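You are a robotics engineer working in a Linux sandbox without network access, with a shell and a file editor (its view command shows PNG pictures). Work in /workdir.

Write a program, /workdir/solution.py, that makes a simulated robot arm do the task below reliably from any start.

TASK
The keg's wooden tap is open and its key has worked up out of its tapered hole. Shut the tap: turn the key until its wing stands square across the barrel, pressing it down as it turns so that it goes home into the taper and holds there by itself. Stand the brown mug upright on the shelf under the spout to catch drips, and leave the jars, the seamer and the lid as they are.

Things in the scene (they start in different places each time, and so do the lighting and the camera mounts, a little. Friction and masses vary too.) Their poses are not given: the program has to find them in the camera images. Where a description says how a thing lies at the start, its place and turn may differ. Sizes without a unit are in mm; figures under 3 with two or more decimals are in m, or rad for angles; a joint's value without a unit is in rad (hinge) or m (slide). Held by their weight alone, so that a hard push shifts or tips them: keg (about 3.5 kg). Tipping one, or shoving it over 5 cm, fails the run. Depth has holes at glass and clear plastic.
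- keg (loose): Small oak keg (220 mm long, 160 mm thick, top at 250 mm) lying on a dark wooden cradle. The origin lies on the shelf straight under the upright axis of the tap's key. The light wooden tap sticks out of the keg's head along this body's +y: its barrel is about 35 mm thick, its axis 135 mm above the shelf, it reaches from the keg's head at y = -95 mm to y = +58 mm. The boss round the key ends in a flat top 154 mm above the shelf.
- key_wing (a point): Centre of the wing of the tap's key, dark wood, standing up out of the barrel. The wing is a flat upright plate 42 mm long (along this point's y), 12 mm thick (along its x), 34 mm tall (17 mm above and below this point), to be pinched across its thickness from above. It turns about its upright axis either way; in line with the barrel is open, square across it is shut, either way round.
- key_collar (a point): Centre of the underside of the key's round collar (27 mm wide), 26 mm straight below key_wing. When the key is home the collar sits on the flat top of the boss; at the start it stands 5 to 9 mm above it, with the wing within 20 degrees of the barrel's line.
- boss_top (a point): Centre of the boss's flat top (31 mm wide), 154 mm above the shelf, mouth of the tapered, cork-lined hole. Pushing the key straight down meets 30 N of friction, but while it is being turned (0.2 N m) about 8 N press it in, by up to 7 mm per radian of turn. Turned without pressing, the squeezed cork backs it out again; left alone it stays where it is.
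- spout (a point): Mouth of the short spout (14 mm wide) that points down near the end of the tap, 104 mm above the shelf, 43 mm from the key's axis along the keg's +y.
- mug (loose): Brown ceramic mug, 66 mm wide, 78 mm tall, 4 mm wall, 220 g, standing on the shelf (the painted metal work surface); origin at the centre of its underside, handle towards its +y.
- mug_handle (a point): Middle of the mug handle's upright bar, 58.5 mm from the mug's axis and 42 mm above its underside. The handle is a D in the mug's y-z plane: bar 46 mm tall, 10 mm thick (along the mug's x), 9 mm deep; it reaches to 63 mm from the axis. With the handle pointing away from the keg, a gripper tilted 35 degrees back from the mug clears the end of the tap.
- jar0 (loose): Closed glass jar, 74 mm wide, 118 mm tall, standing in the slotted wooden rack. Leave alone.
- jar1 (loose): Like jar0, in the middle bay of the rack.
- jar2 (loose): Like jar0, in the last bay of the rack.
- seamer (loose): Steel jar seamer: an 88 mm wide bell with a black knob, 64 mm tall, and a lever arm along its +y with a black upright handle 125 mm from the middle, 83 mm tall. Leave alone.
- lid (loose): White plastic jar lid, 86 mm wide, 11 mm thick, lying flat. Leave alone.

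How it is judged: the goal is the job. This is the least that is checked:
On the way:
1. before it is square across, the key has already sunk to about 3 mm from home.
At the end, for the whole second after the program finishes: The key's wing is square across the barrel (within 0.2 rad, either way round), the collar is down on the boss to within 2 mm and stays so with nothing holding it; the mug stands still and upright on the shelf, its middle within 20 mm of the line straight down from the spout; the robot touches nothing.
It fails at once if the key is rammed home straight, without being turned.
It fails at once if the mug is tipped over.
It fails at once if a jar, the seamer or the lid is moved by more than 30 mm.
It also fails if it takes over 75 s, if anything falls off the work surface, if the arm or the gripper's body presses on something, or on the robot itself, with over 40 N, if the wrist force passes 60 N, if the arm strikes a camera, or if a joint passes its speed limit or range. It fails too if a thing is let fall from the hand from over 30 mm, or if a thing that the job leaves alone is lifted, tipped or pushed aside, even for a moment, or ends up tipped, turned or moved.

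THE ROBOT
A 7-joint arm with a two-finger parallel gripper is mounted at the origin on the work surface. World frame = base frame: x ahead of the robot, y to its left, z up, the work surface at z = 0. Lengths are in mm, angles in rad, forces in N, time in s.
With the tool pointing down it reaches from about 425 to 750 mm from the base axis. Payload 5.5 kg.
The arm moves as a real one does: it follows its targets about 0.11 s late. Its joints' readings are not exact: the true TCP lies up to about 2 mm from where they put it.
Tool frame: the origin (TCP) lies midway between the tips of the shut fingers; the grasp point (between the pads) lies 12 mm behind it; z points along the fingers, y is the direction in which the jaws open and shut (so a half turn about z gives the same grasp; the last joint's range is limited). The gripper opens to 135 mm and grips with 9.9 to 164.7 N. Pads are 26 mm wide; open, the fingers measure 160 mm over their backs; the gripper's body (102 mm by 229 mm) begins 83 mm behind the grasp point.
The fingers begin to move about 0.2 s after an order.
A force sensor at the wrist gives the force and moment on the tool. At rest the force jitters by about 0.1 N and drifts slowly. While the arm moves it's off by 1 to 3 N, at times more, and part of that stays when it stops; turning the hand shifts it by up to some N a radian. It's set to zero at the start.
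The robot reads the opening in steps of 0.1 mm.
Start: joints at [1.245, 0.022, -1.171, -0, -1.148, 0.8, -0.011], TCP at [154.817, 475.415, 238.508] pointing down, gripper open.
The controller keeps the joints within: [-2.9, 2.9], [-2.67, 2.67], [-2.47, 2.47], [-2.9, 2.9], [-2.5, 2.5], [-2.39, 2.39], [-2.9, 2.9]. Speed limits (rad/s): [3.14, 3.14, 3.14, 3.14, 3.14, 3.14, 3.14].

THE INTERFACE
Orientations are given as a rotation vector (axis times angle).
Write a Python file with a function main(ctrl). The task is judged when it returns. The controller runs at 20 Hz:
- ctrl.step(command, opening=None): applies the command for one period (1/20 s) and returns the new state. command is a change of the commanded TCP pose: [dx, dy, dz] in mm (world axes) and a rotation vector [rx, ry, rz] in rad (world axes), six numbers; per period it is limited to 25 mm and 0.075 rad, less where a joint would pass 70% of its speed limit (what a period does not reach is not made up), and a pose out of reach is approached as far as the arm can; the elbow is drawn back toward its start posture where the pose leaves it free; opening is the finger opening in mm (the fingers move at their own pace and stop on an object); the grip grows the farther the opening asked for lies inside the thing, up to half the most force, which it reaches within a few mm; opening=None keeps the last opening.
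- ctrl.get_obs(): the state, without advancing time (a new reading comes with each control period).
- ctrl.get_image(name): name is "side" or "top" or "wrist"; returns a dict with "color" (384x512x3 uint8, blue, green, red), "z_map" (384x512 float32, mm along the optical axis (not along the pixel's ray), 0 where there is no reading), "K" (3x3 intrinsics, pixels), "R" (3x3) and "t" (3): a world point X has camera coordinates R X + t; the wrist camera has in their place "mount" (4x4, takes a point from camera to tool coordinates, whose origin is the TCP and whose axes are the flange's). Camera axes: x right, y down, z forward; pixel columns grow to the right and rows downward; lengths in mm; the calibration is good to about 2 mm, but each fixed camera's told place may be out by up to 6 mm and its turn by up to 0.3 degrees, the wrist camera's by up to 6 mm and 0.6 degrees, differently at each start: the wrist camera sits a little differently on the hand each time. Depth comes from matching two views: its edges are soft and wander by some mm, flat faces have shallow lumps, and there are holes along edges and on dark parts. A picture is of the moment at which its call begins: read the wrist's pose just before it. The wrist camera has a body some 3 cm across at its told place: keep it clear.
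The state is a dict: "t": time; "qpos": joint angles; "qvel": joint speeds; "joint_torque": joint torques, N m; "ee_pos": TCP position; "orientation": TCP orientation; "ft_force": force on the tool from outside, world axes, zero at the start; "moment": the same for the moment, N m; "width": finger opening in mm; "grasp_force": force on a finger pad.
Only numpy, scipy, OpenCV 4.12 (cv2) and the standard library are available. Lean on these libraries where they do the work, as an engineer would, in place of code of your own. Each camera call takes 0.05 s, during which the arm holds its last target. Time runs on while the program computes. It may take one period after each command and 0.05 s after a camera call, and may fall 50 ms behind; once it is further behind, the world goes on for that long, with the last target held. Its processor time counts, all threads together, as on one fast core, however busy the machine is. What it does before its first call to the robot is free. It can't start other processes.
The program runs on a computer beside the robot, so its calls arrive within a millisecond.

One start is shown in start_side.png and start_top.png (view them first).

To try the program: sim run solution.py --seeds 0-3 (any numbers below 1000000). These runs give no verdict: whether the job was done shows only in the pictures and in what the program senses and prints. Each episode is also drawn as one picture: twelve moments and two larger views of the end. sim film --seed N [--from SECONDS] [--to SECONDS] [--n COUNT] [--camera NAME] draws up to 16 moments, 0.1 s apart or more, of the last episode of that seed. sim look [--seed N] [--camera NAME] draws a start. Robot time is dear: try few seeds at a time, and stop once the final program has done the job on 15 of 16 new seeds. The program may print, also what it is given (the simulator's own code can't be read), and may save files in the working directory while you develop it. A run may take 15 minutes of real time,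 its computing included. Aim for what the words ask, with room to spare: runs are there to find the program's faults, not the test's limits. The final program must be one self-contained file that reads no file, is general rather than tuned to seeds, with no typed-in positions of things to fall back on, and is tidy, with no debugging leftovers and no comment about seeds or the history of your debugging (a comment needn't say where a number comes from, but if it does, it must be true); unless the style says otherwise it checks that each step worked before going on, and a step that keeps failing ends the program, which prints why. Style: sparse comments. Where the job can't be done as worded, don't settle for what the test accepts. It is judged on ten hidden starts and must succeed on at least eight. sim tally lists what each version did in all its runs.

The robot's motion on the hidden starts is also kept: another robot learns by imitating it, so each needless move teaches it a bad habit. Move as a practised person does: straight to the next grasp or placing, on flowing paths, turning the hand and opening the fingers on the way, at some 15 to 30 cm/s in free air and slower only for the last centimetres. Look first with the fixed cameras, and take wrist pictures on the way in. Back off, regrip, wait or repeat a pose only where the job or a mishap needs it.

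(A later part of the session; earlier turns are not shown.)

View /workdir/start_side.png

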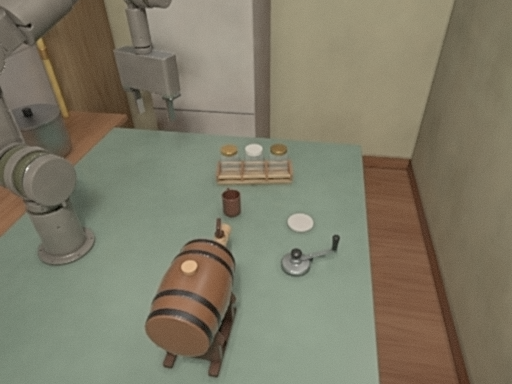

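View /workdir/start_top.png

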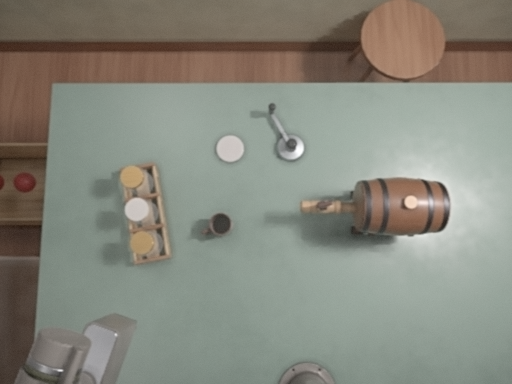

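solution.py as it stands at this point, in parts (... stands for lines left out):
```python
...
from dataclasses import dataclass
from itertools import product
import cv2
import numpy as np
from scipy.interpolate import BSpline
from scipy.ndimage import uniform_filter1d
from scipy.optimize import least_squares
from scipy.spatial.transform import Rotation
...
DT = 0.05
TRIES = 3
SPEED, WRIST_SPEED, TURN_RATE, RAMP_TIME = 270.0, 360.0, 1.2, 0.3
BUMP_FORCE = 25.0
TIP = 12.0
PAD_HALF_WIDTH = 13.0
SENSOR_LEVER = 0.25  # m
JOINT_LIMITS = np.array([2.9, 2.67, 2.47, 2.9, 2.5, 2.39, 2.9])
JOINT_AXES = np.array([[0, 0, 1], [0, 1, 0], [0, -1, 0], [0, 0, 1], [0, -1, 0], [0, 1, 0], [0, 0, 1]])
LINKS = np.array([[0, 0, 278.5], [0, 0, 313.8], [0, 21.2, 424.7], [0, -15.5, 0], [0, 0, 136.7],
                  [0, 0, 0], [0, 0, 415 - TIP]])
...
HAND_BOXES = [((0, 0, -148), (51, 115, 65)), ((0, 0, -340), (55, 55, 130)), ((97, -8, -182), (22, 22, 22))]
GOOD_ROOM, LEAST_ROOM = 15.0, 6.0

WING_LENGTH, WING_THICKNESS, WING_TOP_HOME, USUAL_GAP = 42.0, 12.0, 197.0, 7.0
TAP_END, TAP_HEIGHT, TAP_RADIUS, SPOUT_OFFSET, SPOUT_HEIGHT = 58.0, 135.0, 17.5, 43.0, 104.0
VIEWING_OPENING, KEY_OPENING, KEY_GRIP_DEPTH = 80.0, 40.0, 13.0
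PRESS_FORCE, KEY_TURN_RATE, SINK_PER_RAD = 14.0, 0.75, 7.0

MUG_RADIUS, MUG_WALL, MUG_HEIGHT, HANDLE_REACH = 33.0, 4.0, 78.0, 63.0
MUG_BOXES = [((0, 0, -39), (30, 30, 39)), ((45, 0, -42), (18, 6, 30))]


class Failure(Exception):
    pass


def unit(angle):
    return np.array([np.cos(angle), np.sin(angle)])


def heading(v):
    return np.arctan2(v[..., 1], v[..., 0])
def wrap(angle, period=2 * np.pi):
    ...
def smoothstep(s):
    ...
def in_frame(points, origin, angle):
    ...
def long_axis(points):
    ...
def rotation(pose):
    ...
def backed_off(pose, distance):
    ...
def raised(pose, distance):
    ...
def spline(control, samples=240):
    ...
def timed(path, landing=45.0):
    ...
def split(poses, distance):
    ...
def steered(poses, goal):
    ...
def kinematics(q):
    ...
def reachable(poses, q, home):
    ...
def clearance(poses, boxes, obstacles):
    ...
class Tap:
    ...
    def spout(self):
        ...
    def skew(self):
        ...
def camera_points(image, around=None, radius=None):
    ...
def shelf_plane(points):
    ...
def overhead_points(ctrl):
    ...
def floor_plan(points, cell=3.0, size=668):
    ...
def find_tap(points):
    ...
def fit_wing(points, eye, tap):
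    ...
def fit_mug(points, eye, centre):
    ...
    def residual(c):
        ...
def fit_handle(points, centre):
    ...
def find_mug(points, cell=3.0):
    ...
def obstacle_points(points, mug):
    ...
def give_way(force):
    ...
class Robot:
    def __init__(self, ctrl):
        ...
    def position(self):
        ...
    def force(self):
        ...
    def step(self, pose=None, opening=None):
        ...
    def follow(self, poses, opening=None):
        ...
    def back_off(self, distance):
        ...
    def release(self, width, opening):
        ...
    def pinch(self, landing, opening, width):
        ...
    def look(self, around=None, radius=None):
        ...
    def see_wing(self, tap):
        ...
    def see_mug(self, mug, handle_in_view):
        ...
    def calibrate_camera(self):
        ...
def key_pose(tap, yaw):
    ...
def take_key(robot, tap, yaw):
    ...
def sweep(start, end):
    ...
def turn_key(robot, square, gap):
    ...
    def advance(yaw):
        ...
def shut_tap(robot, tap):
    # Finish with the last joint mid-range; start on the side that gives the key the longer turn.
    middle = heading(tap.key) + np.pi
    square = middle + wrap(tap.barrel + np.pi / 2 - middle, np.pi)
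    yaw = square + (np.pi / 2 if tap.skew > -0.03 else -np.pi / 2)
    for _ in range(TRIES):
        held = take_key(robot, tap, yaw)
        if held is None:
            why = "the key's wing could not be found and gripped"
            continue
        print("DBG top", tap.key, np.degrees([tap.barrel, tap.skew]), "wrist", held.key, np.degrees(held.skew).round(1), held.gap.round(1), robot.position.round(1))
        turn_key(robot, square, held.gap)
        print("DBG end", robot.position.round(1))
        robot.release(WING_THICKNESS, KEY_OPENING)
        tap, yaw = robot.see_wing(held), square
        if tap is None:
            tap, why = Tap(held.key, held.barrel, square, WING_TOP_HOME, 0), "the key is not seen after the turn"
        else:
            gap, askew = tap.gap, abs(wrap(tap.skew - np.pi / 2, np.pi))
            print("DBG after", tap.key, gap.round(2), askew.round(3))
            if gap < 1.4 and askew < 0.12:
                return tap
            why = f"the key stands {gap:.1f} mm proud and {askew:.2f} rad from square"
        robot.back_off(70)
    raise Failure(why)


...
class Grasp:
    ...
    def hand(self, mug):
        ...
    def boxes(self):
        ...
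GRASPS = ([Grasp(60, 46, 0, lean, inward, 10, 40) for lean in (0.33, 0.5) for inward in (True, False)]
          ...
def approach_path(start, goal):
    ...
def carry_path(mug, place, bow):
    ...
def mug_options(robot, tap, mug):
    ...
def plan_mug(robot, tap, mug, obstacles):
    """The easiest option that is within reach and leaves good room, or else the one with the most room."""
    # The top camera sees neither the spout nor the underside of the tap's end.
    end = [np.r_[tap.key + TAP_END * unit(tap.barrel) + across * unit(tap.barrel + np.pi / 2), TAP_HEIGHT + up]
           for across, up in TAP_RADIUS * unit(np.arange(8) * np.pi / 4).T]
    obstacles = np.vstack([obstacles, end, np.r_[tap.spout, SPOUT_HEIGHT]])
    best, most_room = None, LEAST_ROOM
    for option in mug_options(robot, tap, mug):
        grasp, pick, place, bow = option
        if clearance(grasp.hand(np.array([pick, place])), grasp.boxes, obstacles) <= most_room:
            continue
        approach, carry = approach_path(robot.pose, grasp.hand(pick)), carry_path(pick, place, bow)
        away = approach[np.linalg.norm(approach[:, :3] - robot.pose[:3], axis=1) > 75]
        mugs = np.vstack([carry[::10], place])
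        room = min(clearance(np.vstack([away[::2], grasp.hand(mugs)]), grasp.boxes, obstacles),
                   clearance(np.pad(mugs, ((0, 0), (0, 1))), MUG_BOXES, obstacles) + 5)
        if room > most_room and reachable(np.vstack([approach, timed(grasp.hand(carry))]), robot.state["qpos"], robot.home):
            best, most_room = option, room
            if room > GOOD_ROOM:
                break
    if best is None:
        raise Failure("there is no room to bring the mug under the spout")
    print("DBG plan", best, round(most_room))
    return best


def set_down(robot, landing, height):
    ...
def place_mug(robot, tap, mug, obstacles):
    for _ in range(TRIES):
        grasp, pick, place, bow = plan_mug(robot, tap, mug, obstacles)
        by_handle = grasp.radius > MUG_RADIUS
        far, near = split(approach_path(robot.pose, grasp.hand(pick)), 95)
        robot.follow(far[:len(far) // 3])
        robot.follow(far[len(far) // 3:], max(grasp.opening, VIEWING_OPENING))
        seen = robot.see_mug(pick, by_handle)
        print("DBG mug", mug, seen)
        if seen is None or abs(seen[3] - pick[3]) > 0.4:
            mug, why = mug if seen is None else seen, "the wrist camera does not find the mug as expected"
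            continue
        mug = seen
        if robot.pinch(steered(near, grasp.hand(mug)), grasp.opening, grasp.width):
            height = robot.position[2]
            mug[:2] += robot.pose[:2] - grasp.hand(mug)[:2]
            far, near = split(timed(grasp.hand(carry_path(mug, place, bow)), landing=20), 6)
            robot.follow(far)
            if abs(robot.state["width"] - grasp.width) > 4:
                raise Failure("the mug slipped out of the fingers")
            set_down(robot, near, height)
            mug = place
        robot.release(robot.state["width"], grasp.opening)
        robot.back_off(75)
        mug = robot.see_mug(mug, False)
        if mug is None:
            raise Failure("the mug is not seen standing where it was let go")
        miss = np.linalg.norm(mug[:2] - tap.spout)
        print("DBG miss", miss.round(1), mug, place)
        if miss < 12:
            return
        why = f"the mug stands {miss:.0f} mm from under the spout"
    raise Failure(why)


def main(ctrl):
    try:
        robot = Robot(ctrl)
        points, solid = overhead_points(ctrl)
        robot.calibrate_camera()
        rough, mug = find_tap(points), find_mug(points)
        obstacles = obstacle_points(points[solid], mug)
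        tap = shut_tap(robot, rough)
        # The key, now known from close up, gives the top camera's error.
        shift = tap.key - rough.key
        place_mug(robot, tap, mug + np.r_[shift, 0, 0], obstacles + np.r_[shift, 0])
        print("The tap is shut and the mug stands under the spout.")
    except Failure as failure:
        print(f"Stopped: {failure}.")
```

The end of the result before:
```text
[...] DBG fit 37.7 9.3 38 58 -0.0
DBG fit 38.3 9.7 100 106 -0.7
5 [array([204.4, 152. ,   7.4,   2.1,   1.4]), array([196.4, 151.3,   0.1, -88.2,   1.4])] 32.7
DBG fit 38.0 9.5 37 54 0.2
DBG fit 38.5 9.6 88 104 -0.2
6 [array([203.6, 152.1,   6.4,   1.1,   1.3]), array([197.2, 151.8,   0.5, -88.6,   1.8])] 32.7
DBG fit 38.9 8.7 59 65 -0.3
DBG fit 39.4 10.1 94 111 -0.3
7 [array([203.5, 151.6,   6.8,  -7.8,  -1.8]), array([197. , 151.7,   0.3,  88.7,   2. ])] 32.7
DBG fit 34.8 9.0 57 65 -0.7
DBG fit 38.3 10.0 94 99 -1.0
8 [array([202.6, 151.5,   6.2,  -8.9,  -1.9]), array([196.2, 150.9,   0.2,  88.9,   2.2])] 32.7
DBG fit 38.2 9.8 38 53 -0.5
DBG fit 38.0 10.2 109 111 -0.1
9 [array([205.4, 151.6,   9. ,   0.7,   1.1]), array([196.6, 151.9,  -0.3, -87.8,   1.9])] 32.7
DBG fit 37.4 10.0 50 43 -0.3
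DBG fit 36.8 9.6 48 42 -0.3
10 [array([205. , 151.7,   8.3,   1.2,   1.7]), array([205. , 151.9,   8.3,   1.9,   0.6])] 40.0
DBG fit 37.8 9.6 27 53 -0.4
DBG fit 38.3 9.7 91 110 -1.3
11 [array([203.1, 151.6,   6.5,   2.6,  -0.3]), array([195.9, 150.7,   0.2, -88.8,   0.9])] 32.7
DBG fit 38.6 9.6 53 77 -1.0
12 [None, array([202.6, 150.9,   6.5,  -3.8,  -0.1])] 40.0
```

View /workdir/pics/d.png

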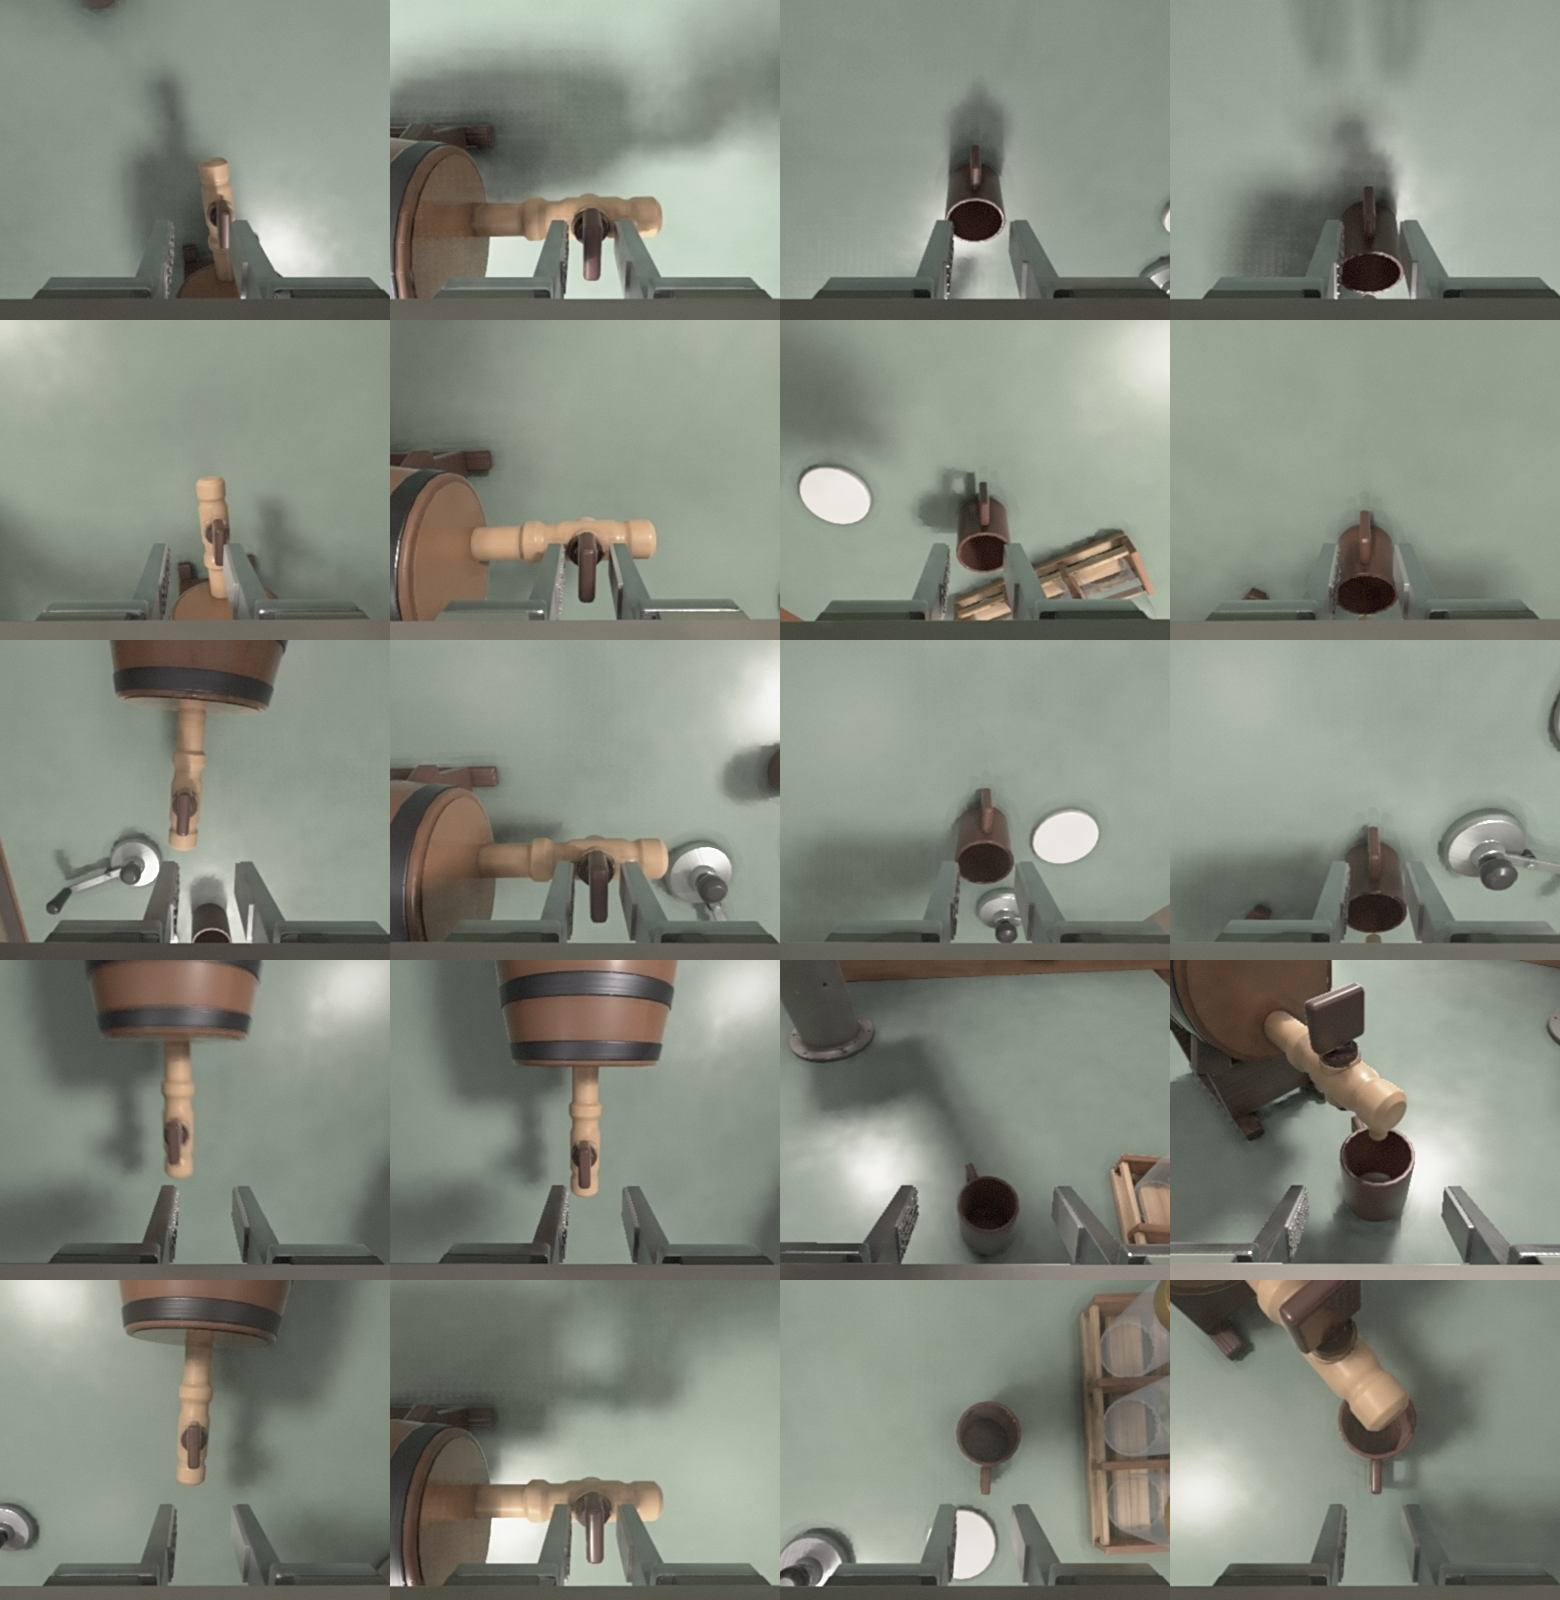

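```bash
cd /workdir; python3 - <<'E'
import re
s=open('solution.py').read()
def rep(a,b,n=1):
    global s
    assert s.count(a)>=1,a
    s=s.replace(a,b)
s=''.join(l for l in s.splitlines(True) if 'DBG' not in l)
rep("max(grasp.opening, VIEWING_OPENING))","grasp.opening)")
rep('''            why = "the key's wing could not be found and gripped"
''','''            why = note("the key's wing could not be found and gripped")
''')
rep('''            tap, why = Tap(held.key, held.barrel, square, WING_TOP_HOME, 0), "the key is not seen after the turn"
        else:
            gap, askew = tap.gap, abs(wrap(tap.skew - np.pi / 2, np.pi))
            if gap < 1.4 and askew < 0.12:
                return tap
            why = f"the key stands {gap:.1f} mm proud and {askew:.2f} rad from square"
''','''            tap = Tap(held.key, held.barrel, square, WING_TOP_HOME, 0)
            why = note("the key is not seen after the turn")
        else:
            askew = abs(wrap(tap.skew - np.pi / 2, np.pi))
            why = note(f"the key is {tap.gap:.1f} mm from home and {askew:.2f} rad from square")
            if tap.gap < 1.4 and askew < 0.12:
                return tap
''')
rep('''            mug, why = mug if seen is None else seen, "the wrist camera does not find the mug as expected"
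''','''            mug = mug if seen is None else seen
            why = note("the wrist camera does not find the mug as expected")
''')
rep('''        if miss < 12:
            return
        why = f"the mug stands {miss:.0f} mm from under the spout"
''','''        why = note(f"the mug stands {miss:.0f} mm from the line under the spout")
        if miss < 12:
            return
''')
rep('''def unit(angle):''','''def note(finding):
    print(finding)
    return finding


def unit(angle):''')
rep('''        if room > most_room and reachable(np.vstack([approach, timed(grasp.hand(carry))]), robot.state["qpos"], robot.home):
''','''        if room <= most_room:
            continue
        if reachable(np.vstack([approach, timed(grasp.hand(carry))]), robot.state["qpos"], robot.home):
''')
rep("MUG_BOXES = [","# Laid out in the frame of a hand pointing down, so that clearance() applies.\nMUG_BOXES = [")
rep('''print("The tap is shut and the mug stands under the spout.")''','''print("done: the tap is shut and the mug stands under the spout")''')
rep('''print(f"Stopped: {failure}.")''','''print(f"stopped: {failure}")''')
rep("leaves good room, or else the one with the most room","leaves good room, or else the roomiest one")
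open('solution.py','w').write(s)
E
cat solution.py; awk 'length>120' solution.py
```

```text
"""Shut the keg's tap, then stand the mug under its spout.

Units are mm, rad, N and s. A hand pose is [x, y, z, yaw, tilt] of the grasp point: yaw is the
heading of the tool's x axis (the camera's side), and a positive tilt leans the hand that way.
A mug pose is [x, y, z, heading of the handle].
"""
from dataclasses import dataclass
from itertools import product

import cv2
import numpy as np
from scipy.interpolate import BSpline
from scipy.ndimage import uniform_filter1d
from scipy.optimize import least_squares
from scipy.spatial.transform import Rotation

cv2.setNumThreads(1)

DT = 0.05
TRIES = 3
SPEED, WRIST_SPEED, TURN_RATE, RAMP_TIME = 270.0, 360.0, 1.2, 0.3
BUMP_FORCE = 25.0

TIP = 12.0
PAD_HALF_WIDTH = 13.0
SENSOR_LEVER = 0.25  # m
JOINT_LIMITS = np.array([2.9, 2.67, 2.47, 2.9, 2.5, 2.39, 2.9])
JOINT_AXES = np.array([[0, 0, 1], [0, 1, 0], [0, -1, 0], [0, 0, 1], [0, -1, 0], [0, 1, 0], [0, 0, 1]])
LINKS = np.array([[0, 0, 278.5], [0, 0, 313.8], [0, 21.2, 424.7], [0, -15.5, 0], [0, 0, 136.7],
                  [0, 0, 0], [0, 0, 415 - TIP]])
# Body, wrist and camera as (centre, half size) about the grasp point.
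HAND_BOXES = [((0, 0, -148), (51, 115, 65)), ((0, 0, -340), (55, 55, 130)), ((97, -8, -182), (22, 22, 22))]
GOOD_ROOM, LEAST_ROOM = 15.0, 6.0

WING_LENGTH, WING_THICKNESS, WING_TOP_HOME, USUAL_GAP = 42.0, 12.0, 197.0, 7.0
TAP_END, TAP_HEIGHT, TAP_RADIUS, SPOUT_OFFSET, SPOUT_HEIGHT = 58.0, 135.0, 17.5, 43.0, 104.0
VIEWING_OPENING, KEY_OPENING, KEY_GRIP_DEPTH = 80.0, 40.0, 13.0
PRESS_FORCE, KEY_TURN_RATE, SINK_PER_RAD = 14.0, 0.75, 7.0

MUG_RADIUS, MUG_WALL, MUG_HEIGHT, HANDLE_REACH = 33.0, 4.0, 78.0, 63.0
# Laid out in the frame of a hand pointing down, so that clearance() applies.
MUG_BOXES = [((0, 0, -39), (30, 30, 39)), ((45, 0, -42), (18, 6, 30))]


class Failure(Exception):
    pass


def note(finding):
    print(finding)
    return finding


def unit(angle):
    return np.array([np.cos(angle), np.sin(angle)])


def heading(v):
    return np.arctan2(v[..., 1], v[..., 0])


def wrap(angle, period=2 * np.pi):
    return (angle + period / 2) % period - period / 2


def smoothstep(s):
    s = np.clip(s, 0, 1)
    return s * s * (3 - 2 * s)


def in_frame(points, origin, angle):
    """Coordinates along and across a horizontal direction."""
    d = points[:, :2] - origin
    return d @ unit(angle), d @ unit(angle + np.pi / 2)


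def long_axis(points):
    return heading(np.linalg.eigh(np.cov(points[:, :2].T))[1][:, 1])


# ---------------------------------------------------------------- paths

def rotation(pose):
    yaw, tilt = pose[..., 3], pose[..., 4]
    return Rotation.from_euler("ZYX", np.stack([yaw, tilt, np.full_like(yaw, np.pi)], -1))


def backed_off(pose, distance):
    return pose - np.r_[rotation(pose).apply([0, 0, distance]), 0, 0]


def raised(pose, distance):
    """The pose drawn back along a line steeper than the fingers."""
    return np.r_[backed_off(pose * [1, 1, 1, 1, 0.4], distance)[:3], pose[3:]]


def spline(control, samples=240):
    knots = np.r_[0, 0, np.linspace(0, 1, len(control) - 1), 1, 1]
    return BSpline(knots, np.array(control), 2)(np.linspace(0, 1, samples))


def timed(path, landing=45.0):
    """One pose per period along the path, easing in and out and slow on the last centimetres."""
    step = np.diff(path, axis=0)
    wrist_step = np.diff(path[:, :3] - rotation(path).apply(LINKS[-1]), axis=0)
    least = 1e-9 + np.max([np.linalg.norm(step[:, :3], axis=1) / SPEED,
                           np.linalg.norm(step[:, 3:], axis=1) / TURN_RATE,
                           np.linalg.norm(wrist_step, axis=1) / WRIST_SPEED], axis=0)
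    done = np.cumsum(least) - least / 2
    left = least.sum() - done
    pace = np.minimum.reduce([np.ones_like(done), np.sqrt(2 * np.minimum(done, left) / RAMP_TIME),
                              landing / SPEED + 3.5 * left])
    t = np.r_[0, np.cumsum(least / pace)]
    periods = int(np.ceil(t[-1] / DT))
    ticks = np.arange(-1, periods + 3) * t[-1] / periods
    poses = np.column_stack([np.interp(ticks, t, column) for column in path.T])
    return uniform_filter1d(poses, 5, axis=0, mode="nearest")


def split(poses, distance):
    """Cut a trajectory where it comes within a distance of its end."""
    far = np.flatnonzero(np.linalg.norm(poses[:, :3] - poses[-1, :3], axis=1) > distance)
    cut = far[-1] + 1 if len(far) else 0
    return poses[:cut], poses[cut:]


def steered(poses, goal):
    """Bend the first part of a trajectory so that it ends at a corrected goal."""
    share = smoothstep(np.arange(1, len(poses) + 1) / (0.55 * len(poses)))
    return poses + share[:, None] * (goal - poses[-1])


def kinematics(q):
    R, p, origins, axes = np.eye(3), np.zeros(3), [], []
    for turn, axis, link in zip(Rotation.from_rotvec(JOINT_AXES * q[:, None]).as_matrix(), JOINT_AXES, LINKS):
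        origins.append(p)
        axes.append(R @ axis)
        R = R @ turn
        p = p + R @ link
    return p, R, np.hstack([np.cross(axes, p - np.array(origins)) / 400, axes]).T


def reachable(poses, q, home):
    """Whether the arm can follow the poses well inside its joint ranges and speeds."""
    for pose, goal in zip(poses, rotation(poses).as_matrix()):
        p, R, J = kinematics(q)
        error = np.r_[(pose[:3] - p) / 400, cv2.Rodrigues(goal @ R.T)[0].ravel()]
        pull = 0.1 * (home - q) * [1, 1, 1, 1, 1, 1, 0]
        dq = pull + J.T @ np.linalg.solve(J @ J.T + 1e-4 * np.eye(6), error - J @ pull)
        q = q + dq
        if np.abs(dq).max() > 0.09 or np.any(np.abs(q) > JOINT_LIMITS - 0.2):
            return False
    return True


def clearance(poses, boxes, obstacles):
    local = (obstacles - poses[:, None, :3]) @ rotation(poses).as_matrix()
    gaps = (np.maximum(np.abs(local - centre) - half, 0) for centre, half in boxes)
    return min(np.sqrt(np.einsum("ijk,ijk->ij", g, g).min()) for g in gaps)


# ---------------------------------------------------------------- vision

@dataclass
class Tap:
    key: np.ndarray
    barrel: float
    wing: float
    wing_top: float
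    gap: float

    @property
    def spout(self):
        return self.key + SPOUT_OFFSET * unit(self.barrel)

    @property
    def skew(self):
        return wrap(self.wing - self.barrel, np.pi)


def camera_points(image, around=None, radius=None):
    """Depth pixels as camera-frame points, optionally only those about a given point."""
    K, depth = image["K"], image["z_map"]
    (u0, v0), (u1, v1) = (0, 0), depth.shape[::-1]
    if around is not None:
        pixel, reach = (K @ around)[:2] / around[2], 1.2 * K[0, 0] * radius / around[2]
        (u0, v0), (u1, v1) = np.maximum([pixel - reach, pixel + reach], 0).astype(int)
    v, u = np.nonzero(depth[v0:v1, u0:u1])
    v, u = v + v0, u + u0
    z = depth[v, u]
    return np.column_stack([(u - K[0, 2]) / K[0, 0] * z, (v - K[1, 2]) / K[1, 1] * z, z])


def shelf_plane(points):
    sample = points[::16]
    design = np.c_[sample[:, :2], np.ones(len(sample))]
    flat = np.abs(sample[:, 2]) < 20
    for _ in range(3):
        plane = np.linalg.lstsq(design[flat], sample[flat, 2], rcond=None)[0]
        flat = np.abs(sample[:, 2] - design @ plane) < 5
    return plane


def overhead_points(ctrl):
    """What stands on the shelf, seen by the top camera, and which of those points lie on no depth edge."""
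    image = ctrl.get_image("top")
    points = (camera_points(image) - image["t"]) @ image["R"]
    plane = shelf_plane(points)
    points[:, 2] -= points[:, :2] @ plane[:2] + plane[2]
    depth = image["z_map"]
    solid = (cv2.morphologyEx(depth, cv2.MORPH_GRADIENT, np.ones((3, 3))) < 45)[depth != 0]
    reach = np.linalg.norm(points[:, :2], axis=1)
    keep = (points[:, 2] > 20) & (points[:, 2] < 280) & (reach > 200) & (reach < 1000)
    return points[keep], solid[keep]


def floor_plan(points, cell=3.0, size=668):
    """Occupancy grid centred on the robot, and the cell of each point."""
    cells = tuple(np.round(points[:, :2] / cell).astype(int).T + size // 2)
    grid = np.zeros((size, size), np.uint8)
    grid[cells] = 1
    return grid, cells


def find_tap(points):
    high = points[points[:, 2] > 138]
    grid, cells = floor_plan(high)
    labels = cv2.connectedComponents(cv2.dilate(grid, np.ones((5, 5))))[1][cells]
    keg = high[labels == np.bincount(labels[high[:, 2] > 225], minlength=1).argmax()]
    back = keg[keg[:, 2] > 228]
    if len(back) < 300:
        raise Failure("the keg is not in the top camera's view")
    centre, barrel = back[:, :2].mean(0), long_axis(back)
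    along = in_frame(keg, centre, barrel)[0]
    if np.sum(along < -150) > np.sum(along > 150):
        along = -along
    tap = keg[along > 150]
    wing = tap[tap[:, 2] > 172]
    if len(wing) < 15:
        raise Failure("the tap's key is not in the top camera's view")
    key = wing[:, :2].mean(0)
    return Tap(key, heading(key - centre), long_axis(wing), WING_TOP_HOME + USUAL_GAP, USUAL_GAP)


def fit_wing(points, eye, tap):
    near = points[(np.linalg.norm(points[:, :2] - tap.key, axis=1) < 46) & (np.abs(points[:, 2] - WING_TOP_HOME) < 18)]
    if len(near) < 80:
        return None
    top = np.median(near[near[:, 2] > np.percentile(near[:, 2], 90) - 3, 2])
    face = near[np.abs(near[:, 2] - top) < 2.5]
    face = face[np.linalg.norm(face[:, :2] - np.median(face[:, :2], axis=0), axis=1) < 25]
    if len(face) < 40:
        return None
    centre, wing = face[:, :2].mean(0), long_axis(face)
    if (eye[:2] - centre) @ unit(wing) < 0:
        wing += np.pi
    length, thickness = np.sqrt(12) * np.std(in_frame(face, centre, wing), axis=1)
    # The far edge is eaten away in the depth picture, so measure from the end facing the camera.
    along, across = in_frame(near, centre, wing)
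    end = along[(np.abs(along - 20) < 7) & (np.abs(across) < 4) & (near[:, 2] < top - 4)]
    if len(end) < 5 or abs(length - WING_LENGTH) > 10 or abs(thickness - WING_THICKNESS) > 5:
        return None
    key = centre + (np.median(end) - WING_LENGTH / 2) * unit(wing)
    # Measured against the barrel in the same picture, the key's height is free of the arm's errors.
    along, across = in_frame(points, key, tap.barrel)
    barrel_top = TAP_HEIGHT + TAP_RADIUS
    crest = points[(np.abs(along - 49) < 5) & (np.abs(across) < 4) & (np.abs(points[:, 2] - barrel_top) < 8), 2]
    error = np.percentile(crest, 75) - barrel_top if len(crest) > 10 else 0
    return Tap(key, tap.barrel, wing, top, top - error - WING_TOP_HOME)


def fit_mug(points, eye, centre):
    wall = points[(np.abs(np.linalg.norm(points[:, :2] - centre, axis=1) - MUG_RADIUS) < 18)
                  & (points[:, 2] > 20) & (points[:, 2] < MUG_HEIGHT + 6)]
    if len(wall) < 50:
        return None
    wall = wall[::1 + len(wall) // 600]

    def residual(c):
        d = wall[:, :2] - c
        outside = np.sign(np.sum(d * (eye[:2] - wall[:, :2]), axis=1)) * (wall[:, 2] < MUG_HEIGHT - 4)
        return np.linalg.norm(d, axis=1) - (MUG_RADIUS + (outside - 1) * MUG_WALL / 2)

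    fit = least_squares(residual, centre, loss="cauchy", f_scale=2.0, max_nfev=15)
    return fit.x if np.median(np.abs(fit.fun)) < 7 else None


def fit_handle(points, centre):
    d = points[(points[:, 2] > 30) & (points[:, 2] < MUG_HEIGHT), :2] - centre
    radius = np.linalg.norm(d, axis=1)
    angles = heading(d[(radius > MUG_RADIUS + 10) & (radius < HANDLE_REACH + 3)])
    if len(angles) < 5:
        return None
    trial = np.linspace(-np.pi, np.pi, 120)
    handle = trial[np.sum(np.abs(wrap(angles - trial[:, None])) < 0.15, axis=1).argmax()]
    offsets = wrap(angles - handle)
    return handle + np.mean(np.percentile(offsets[np.abs(offsets) < 0.22], [12, 88]))


def find_mug(points, cell=3.0):
    """The mug is the only low, hollow ring on the shelf."""
    r = np.hypot(*np.mgrid[-20:21, -20:21]) * cell
    ring = 1.0 * (np.abs(r - MUG_RADIUS + 1) < 6) - 1.5 * (r < 20) - 0.6 * ((r > 44) & (r < 60))
    low = floor_plan(points[points[:, 2] < 95], cell)[0]
    tall = floor_plan(points[points[:, 2] > 105], cell)[0]
    score = cv2.filter2D(low.astype(np.float32), -1, ring)
    score[cv2.dilate(tall, np.ones((21, 21))) > 0] = 0
    centre = (np.array(np.unravel_index(score.argmax(), score.shape)) - len(score) // 2) * cell
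    centre = fit_mug(points, np.r_[centre, 1000], centre) if score.max() > 30 else None
    handle = None if centre is None else fit_handle(points, centre)
    if handle is None:
        raise Failure("the mug is not in the top camera's view")
    return np.r_[centre, 0, handle]


def obstacle_points(points, mug):
    points = points[np.linalg.norm(points[:, :2] - mug[:2], axis=1) > HANDLE_REACH + 7]
    return points[np.unique(np.round(points / 12), axis=0, return_index=True)[1]]


# ---------------------------------------------------------------- robot

def give_way(force):
    return np.clip(0.02 * (force - np.clip(force, -2, 2)), -0.4, 0.4)


class Robot:
    def __init__(self, ctrl):
        self.ctrl = ctrl
        self.state = ctrl.get_obs()
        self.home = self.state["qpos"].copy()
        self.target = self.state["ee_pos"].copy(), Rotation.from_rotvec(self.state["orientation"])
        yaw = heading(self.target[1].apply([1, 0, 0]))
        middle = self.home[0] + np.pi - self.home[6]
        self.pose = np.r_[self.position, middle + wrap(yaw - middle), 0]
        self.mount_error = np.zeros(3)
        self.force_drift = np.zeros(3)
        self.free_force = np.zeros(3)

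    @property
    def position(self):
        return self.state["ee_pos"] - Rotation.from_rotvec(self.state["orientation"]).apply([0, 0, TIP])

    @property
    def force(self):
        return self.state["ft_force"]

    def step(self, pose=None, opening=None):
        if pose is not None:
            self.pose = np.array(pose)
        R = rotation(self.pose)
        tcp = self.pose[:3] + R.apply([0, 0, TIP])
        command = np.r_[tcp - self.target[0], (R * self.target[1].inv()).as_rotvec()]
        self.target = tcp, R
        self.state = self.ctrl.step(command, opening)
        self.force_drift += np.clip(0.2 * (self.force - self.force_drift), -0.6, 0.6)

    def follow(self, poses, opening=None):
        for pose in poses:
            self.step(pose, opening)
            if np.linalg.norm(self.force - self.force_drift) > BUMP_FORCE:
                self.step(np.r_[self.position, self.pose[3:]])
                raise Failure(f"the hand ran into something at {self.position.round()}")

    def back_off(self, distance):
        self.follow(timed(np.linspace(self.pose, backed_off(self.pose, distance), 60), SPEED))

    def release(self, width, opening):
        for _ in range(30):
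            self.step(opening=opening)
            if self.state["width"] > min(width + 18, opening - 2):
                return
        raise Failure("the fingers do not open")

    def pinch(self, landing, opening, width):
        """Close while finishing the approach, giving way sideways; tell whether the thing is held."""
        shut = max(width - 12, 0)
        self.follow(landing[:-2], opening)
        self.follow(landing[-2:], shut)
        self.free_force, jaws = self.force.copy(), np.r_[unit(self.pose[3] + np.pi / 2), 0, 0, 0]
        for _ in range(30):
            before = self.state["width"]
            self.step(self.pose + jaws * give_way((self.force - self.free_force) @ jaws[:3]), shut)
            if before - self.state["width"] < 0.5 and (self.state["grasp_force"] > 25 or before < width - 6):
                break
        return abs(self.state["width"] - width) < 4 and self.state["grasp_force"] > 25

    def look(self, around=None, radius=None):
        """Wrist camera points and the camera's place, in the world."""
        state = self.ctrl.get_obs()
        image = self.ctrl.get_image("wrist")
        R, mount = Rotation.from_rotvec(state["orientation"]).as_matrix(), image["mount"]
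        eye = state["ee_pos"] + R @ (mount[:3, 3] - self.mount_error)
        R = R @ mount[:3, :3]
        around = None if around is None else (around - eye) @ R
        return camera_points(image, around, radius) @ R.T + eye, eye

    def see_wing(self, tap):
        points, eye = self.look(np.r_[tap.key, tap.wing_top], 65)
        hand = self.position
        across = in_frame(points, hand[:2], self.pose[3])[1]
        not_finger = (points[:, 2] < hand[2] - TIP - 8) | (np.abs(across) < self.state["width"] / 2 - 4)
        return fit_wing(points[not_finger], eye, tap)

    def see_mug(self, mug, handle_in_view):
        points, eye = self.look(np.r_[mug[:2], MUG_HEIGHT / 2], 80)
        points = points[(points - self.position) @ rotation(self.pose).apply([0, 0, 1]) > TIP + 5]
        centre = fit_mug(points, eye, mug[:2])
        if centre is None:
            return None
        handle = fit_handle(points, centre) if handle_in_view else mug[3]
        return None if handle is None else np.r_[centre, 0, mug[3] + wrap(handle - mug[3])]

    def calibrate_camera(self):
        """Find the wrist camera's mounting error from the open fingers and the shelf."""
        world = self.look()[0]
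        tcp, R = self.target
        points = (world - tcp) @ R.as_matrix()
        points = points[(np.abs(points[:, 2] + 28) < 16) & (np.abs(points[:, 0]) < 30)]
        corners = []
        for side in (1, -1):
            x, y, _ = points[np.abs(side * points[:, 1] - self.state["width"] / 2 - 5) < 20].T
            front = np.percentile(x, 80)
            pad = np.median(y[np.abs(x - front + 11) < 6])
            corners.append((np.median(x[(np.abs(side * (y - pad) - 5.5) < 2.5) & (x > front - 4)]), pad))
        x, y = np.mean(corners, axis=0)
        self.mount_error = np.array([x - PAD_HALF_WIDTH, y, -shelf_plane(world) @ np.r_[tcp[:2], 1]])
        if not np.abs(self.mount_error).max() < 12:
            raise Failure("the wrist camera does not see the fingers where they should be")


# ---------------------------------------------------------------- the key

def key_pose(tap, yaw):
    return np.r_[tap.key, tap.wing_top - KEY_GRIP_DEPTH, yaw + wrap(tap.wing - yaw, np.pi), 0]


def take_key(robot, tap, yaw):
    """Come down on the wing, correcting from a wrist picture; return the tap as seen, if held."""
    goal = key_pose(tap, yaw)
    lead_in = backed_off(goal, 100)
    toward = robot.pose[:2] - goal[:2]
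    lead_in[:2] += toward * min(0.5, 150 / (np.linalg.norm(toward) + 1e-6))
    control = [robot.pose, lead_in, backed_off(goal, 95), backed_off(goal, 40), goal]
    far, near = split(timed(spline(control)), 60)
    robot.follow(far, VIEWING_OPENING)
    seen = robot.see_wing(tap)
    if seen is None:
        return None
    if robot.pinch(steered(near, key_pose(seen, yaw)), KEY_OPENING, WING_THICKNESS):
        return seen
    robot.release(robot.state["width"], KEY_OPENING)
    robot.back_off(70)
    return None


def sweep(start, end):
    periods = int(np.ceil((abs(end - start) / KEY_TURN_RATE + 0.3) / DT))
    rate = smoothstep(np.minimum(np.arange(1, periods + 1), np.arange(periods, 0, -1)) / 7)
    return start + (end - start) * np.cumsum(rate) / rate.sum()


def turn_key(robot, square, gap):
    """Turn the key square under a steady press, letting its axis guide the hand sideways."""
    rest, start = robot.free_force[2], robot.position[2]

    def advance(yaw):
        # The sideways force is read from the moment, which stays true as the hand turns.
        mx, my, _ = robot.state["moment"] / SENSOR_LEVER
        force, turn = np.array([-my, mx, robot.force[2] - rest]), yaw - robot.pose[3]
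        if np.linalg.norm(force) > 35:
            raise Failure("the key jams")
        sink = np.clip(0.018 * (PRESS_FORCE - force[2]), -0.6, 0.3)
        if start - robot.position[2] < gap - 0.8:
            sink += SINK_PER_RAD * abs(turn)
        robot.step(robot.pose + np.r_[give_way(force[:2]), -sink, turn, 0])

    for _ in range(40):
        advance(robot.pose[3])
        if robot.force[2] - rest > 0.4 * PRESS_FORCE:
            break
    else:
        raise Failure("the fingers slide down the key's wing")
    # Where the way to square is too short to sink the key, win more by first turning back.
    way = square - robot.pose[3]
    back = np.sign(way) * ((gap + 0.5) / SINK_PER_RAD - abs(way)) / 2
    for goal in ([robot.pose[3] - back] if back * way > 0 else []) + [square]:
        for yaw in sweep(robot.pose[3], goal):
            advance(yaw)


def shut_tap(robot, tap):
    # Finish with the last joint mid-range; start on the side that gives the key the longer turn.
    middle = heading(tap.key) + np.pi
    square = middle + wrap(tap.barrel + np.pi / 2 - middle, np.pi)
    yaw = square + (np.pi / 2 if tap.skew > -0.03 else -np.pi / 2)
    for _ in range(TRIES):
        held = take_key(robot, tap, yaw)
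        if held is None:
            why = note("the key's wing could not be found and gripped")
            continue
        turn_key(robot, square, held.gap)
        robot.release(WING_THICKNESS, KEY_OPENING)
        tap, yaw = robot.see_wing(held), square
        if tap is None:
            tap = Tap(held.key, held.barrel, square, WING_TOP_HOME, 0)
            why = note("the key is not seen after the turn")
        else:
            askew = abs(wrap(tap.skew - np.pi / 2, np.pi))
            why = note(f"the key is {tap.gap:.1f} mm from home and {askew:.2f} rad from square")
            if tap.gap < 1.4 and askew < 0.12:
                return tap
        robot.back_off(70)
    raise Failure(why)


# ---------------------------------------------------------------- the mug

@dataclass
class Grasp:
    radius: float
    height: float
    bearing: float  # of the hand, seen from the mug, relative to the handle
    lean: float
    camera_inward: bool
    width: float
    opening: float

    def hand(self, mug):
        bearing = mug[..., 3] + self.bearing
        return np.stack([mug[..., 0] + self.radius * np.cos(bearing), mug[..., 1] + self.radius * np.sin(bearing),
                         mug[..., 2] + self.height, bearing + np.pi * self.camera_inward,
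                         np.full_like(bearing, -self.lean if self.camera_inward else self.lean)], -1)

    @property
    def boxes(self):
        return HAND_BOXES + [((0, 0, -36), (PAD_HALF_WIDTH, self.opening / 2 + 13, 48))]


# Pinch the handle, or, leaning far enough to pass under the tap, hold the body from the other side.
GRASPS = ([Grasp(60, 46, 0, lean, inward, 10, 40) for lean in (0.33, 0.5) for inward in (True, False)]
          + [Grasp(0, 50, np.pi + offset, 0.96, True, 2 * MUG_RADIUS, 100) for offset in (-0.7, -0.35, 0, 0.35, 0.7)])


def approach_path(start, goal):
    """Out of the last grasp, across, and down on to the mug."""
    hover, clear = raised(goal, 160), raised(start, 50)
    leaving = raised(start, 70) + 0.2 * (hover - start) * [1, 1, 0, 1, 1]
    return timed(spline([start, clear, leaving, hover, raised(goal, 60), goal]))


def carry_path(mug, place, bow):
    """Mug poses: lift, turn on the way, bowed toward the robot if asked, and glide in low under the spout."""
    inward = -bow * unit(heading(mug + place))
    way = place - mug
    control = [(0, 0, 0, 0), (0, 18, 0, 0), (0.08, 30, 0.15, 1), (0.55, 28, 0.95, 1), (0.85, 12, 1, 0),
               (1, 10, 1, 0), (1, 0, 1, 0)]
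    path = spline([mug + np.r_[along * way[:2] + bowed * inward, lift, turned * way[3]]
                   for along, lift, turned, bowed in control])
    headroom = 10 + 20 * smoothstep((np.linalg.norm(path[:, :2] - place[:2], axis=1) - 50) / 70)
    path[:, 2] = np.minimum(path[:, 2], headroom)
    return path


def mug_options(robot, tap, mug):
    """Every grasp, final heading and route, those with the least turning of the hand first."""
    options = []
    for grasp, swing, bow in product(GRASPS, (0, -0.35, 0.35, -0.7, 0.7), (0, 110)):
        ends = []
        for spot, handle in (mug[:2], mug[3]), (tap.spout, tap.barrel + swing - grasp.bearing):
            pose = np.r_[spot, 0, handle]
            yaw, middle = grasp.hand(pose)[3], heading(spot) + np.pi
            pose[3] += middle + wrap(yaw - middle) - yaw
            ends.append(pose)
        effort = (0.6 * abs(grasp.hand(ends[0])[3] - robot.pose[3]) + abs(ends[1][3] - ends[0][3])
                  + 1.2 * grasp.lean + 0.6 * abs(swing) + bow / 40)
        options.append((effort, grasp, *ends, bow))
    return [option[1:] for option in sorted(options, key=lambda option: option[0])]


def plan_mug(robot, tap, mug, obstacles):
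    """The easiest option that is within reach and leaves good room, or else the roomiest one."""
    # The top camera sees neither the spout nor the underside of the tap's end.
    end = [np.r_[tap.key + TAP_END * unit(tap.barrel) + across * unit(tap.barrel + np.pi / 2), TAP_HEIGHT + up]
           for across, up in TAP_RADIUS * unit(np.arange(8) * np.pi / 4).T]
    obstacles = np.vstack([obstacles, end, np.r_[tap.spout, SPOUT_HEIGHT]])
    best, most_room = None, LEAST_ROOM
    for option in mug_options(robot, tap, mug):
        grasp, pick, place, bow = option
        if clearance(grasp.hand(np.array([pick, place])), grasp.boxes, obstacles) <= most_room:
            continue
        approach, carry = approach_path(robot.pose, grasp.hand(pick)), carry_path(pick, place, bow)
        away = approach[np.linalg.norm(approach[:, :3] - robot.pose[:3], axis=1) > 75]
        mugs = np.vstack([carry[::10], place])
        room = min(clearance(np.vstack([away[::2], grasp.hand(mugs)]), grasp.boxes, obstacles),
                   clearance(np.pad(mugs, ((0, 0), (0, 1))), MUG_BOXES, obstacles) + 5)
        if room <= most_room:
            continue
        if reachable(np.vstack([approach, timed(grasp.hand(carry))]), robot.state["qpos"], robot.home):
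            best, most_room = option, room
            if room > GOOD_ROOM:
                break
    if best is None:
        raise Failure("there is no room to bring the mug under the spout")
    return best


def set_down(robot, landing, height):
    """Finish the way down until the shelf takes the mug or the hand is back at the height it was taken at."""
    rest = robot.force[2]
    creep = landing[-1] - np.arange(1, 21)[:, None] * [0, 0, 0.2, 0, 0]
    for pose in np.vstack([landing, creep]):
        robot.step(pose)
        if robot.force[2] - rest > 3.5 or robot.position[2] < height + 0.4:
            robot.pose[2] = robot.position[2] - 0.5
            return
    raise Failure("the mug does not come down on the shelf")


def place_mug(robot, tap, mug, obstacles):
    for _ in range(TRIES):
        grasp, pick, place, bow = plan_mug(robot, tap, mug, obstacles)
        by_handle = grasp.radius > MUG_RADIUS
        far, near = split(approach_path(robot.pose, grasp.hand(pick)), 95)
        robot.follow(far[:len(far) // 3])
        robot.follow(far[len(far) // 3:], grasp.opening)
        seen = robot.see_mug(pick, by_handle)
        if seen is None or abs(seen[3] - pick[3]) > 0.4:
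            mug = mug if seen is None else seen
            why = note("the wrist camera does not find the mug as expected")
            continue
        mug = seen
        if robot.pinch(steered(near, grasp.hand(mug)), grasp.opening, grasp.width):
            height = robot.position[2]
            mug[:2] += robot.pose[:2] - grasp.hand(mug)[:2]
            far, near = split(timed(grasp.hand(carry_path(mug, place, bow)), landing=20), 6)
            robot.follow(far)
            if abs(robot.state["width"] - grasp.width) > 4:
                raise Failure("the mug slipped out of the fingers")
            set_down(robot, near, height)
            mug = place
        robot.release(robot.state["width"], grasp.opening)
        robot.back_off(75)
        mug = robot.see_mug(mug, False)
        if mug is None:
            raise Failure("the mug is not seen standing where it was let go")
        miss = np.linalg.norm(mug[:2] - tap.spout)
        why = note(f"the mug stands {miss:.0f} mm from the line under the spout")
        if miss < 12:
            return
    raise Failure(why)


def main(ctrl):
    try:
        robot = Robot(ctrl)
        points, solid = overhead_points(ctrl)
        robot.calibrate_camera()
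        rough, mug = find_tap(points), find_mug(points)
        obstacles = obstacle_points(points[solid], mug)
        tap = shut_tap(robot, rough)
        # The key, now known from close up, gives the top camera's error.
        shift = tap.key - rough.key
        place_mug(robot, tap, mug + np.r_[shift, 0, 0], obstacles + np.r_[shift, 0])
        print("done: the tap is shut and the mug stands under the spout")
    except Failure as failure:
        print(f"stopped: {failure}")
```

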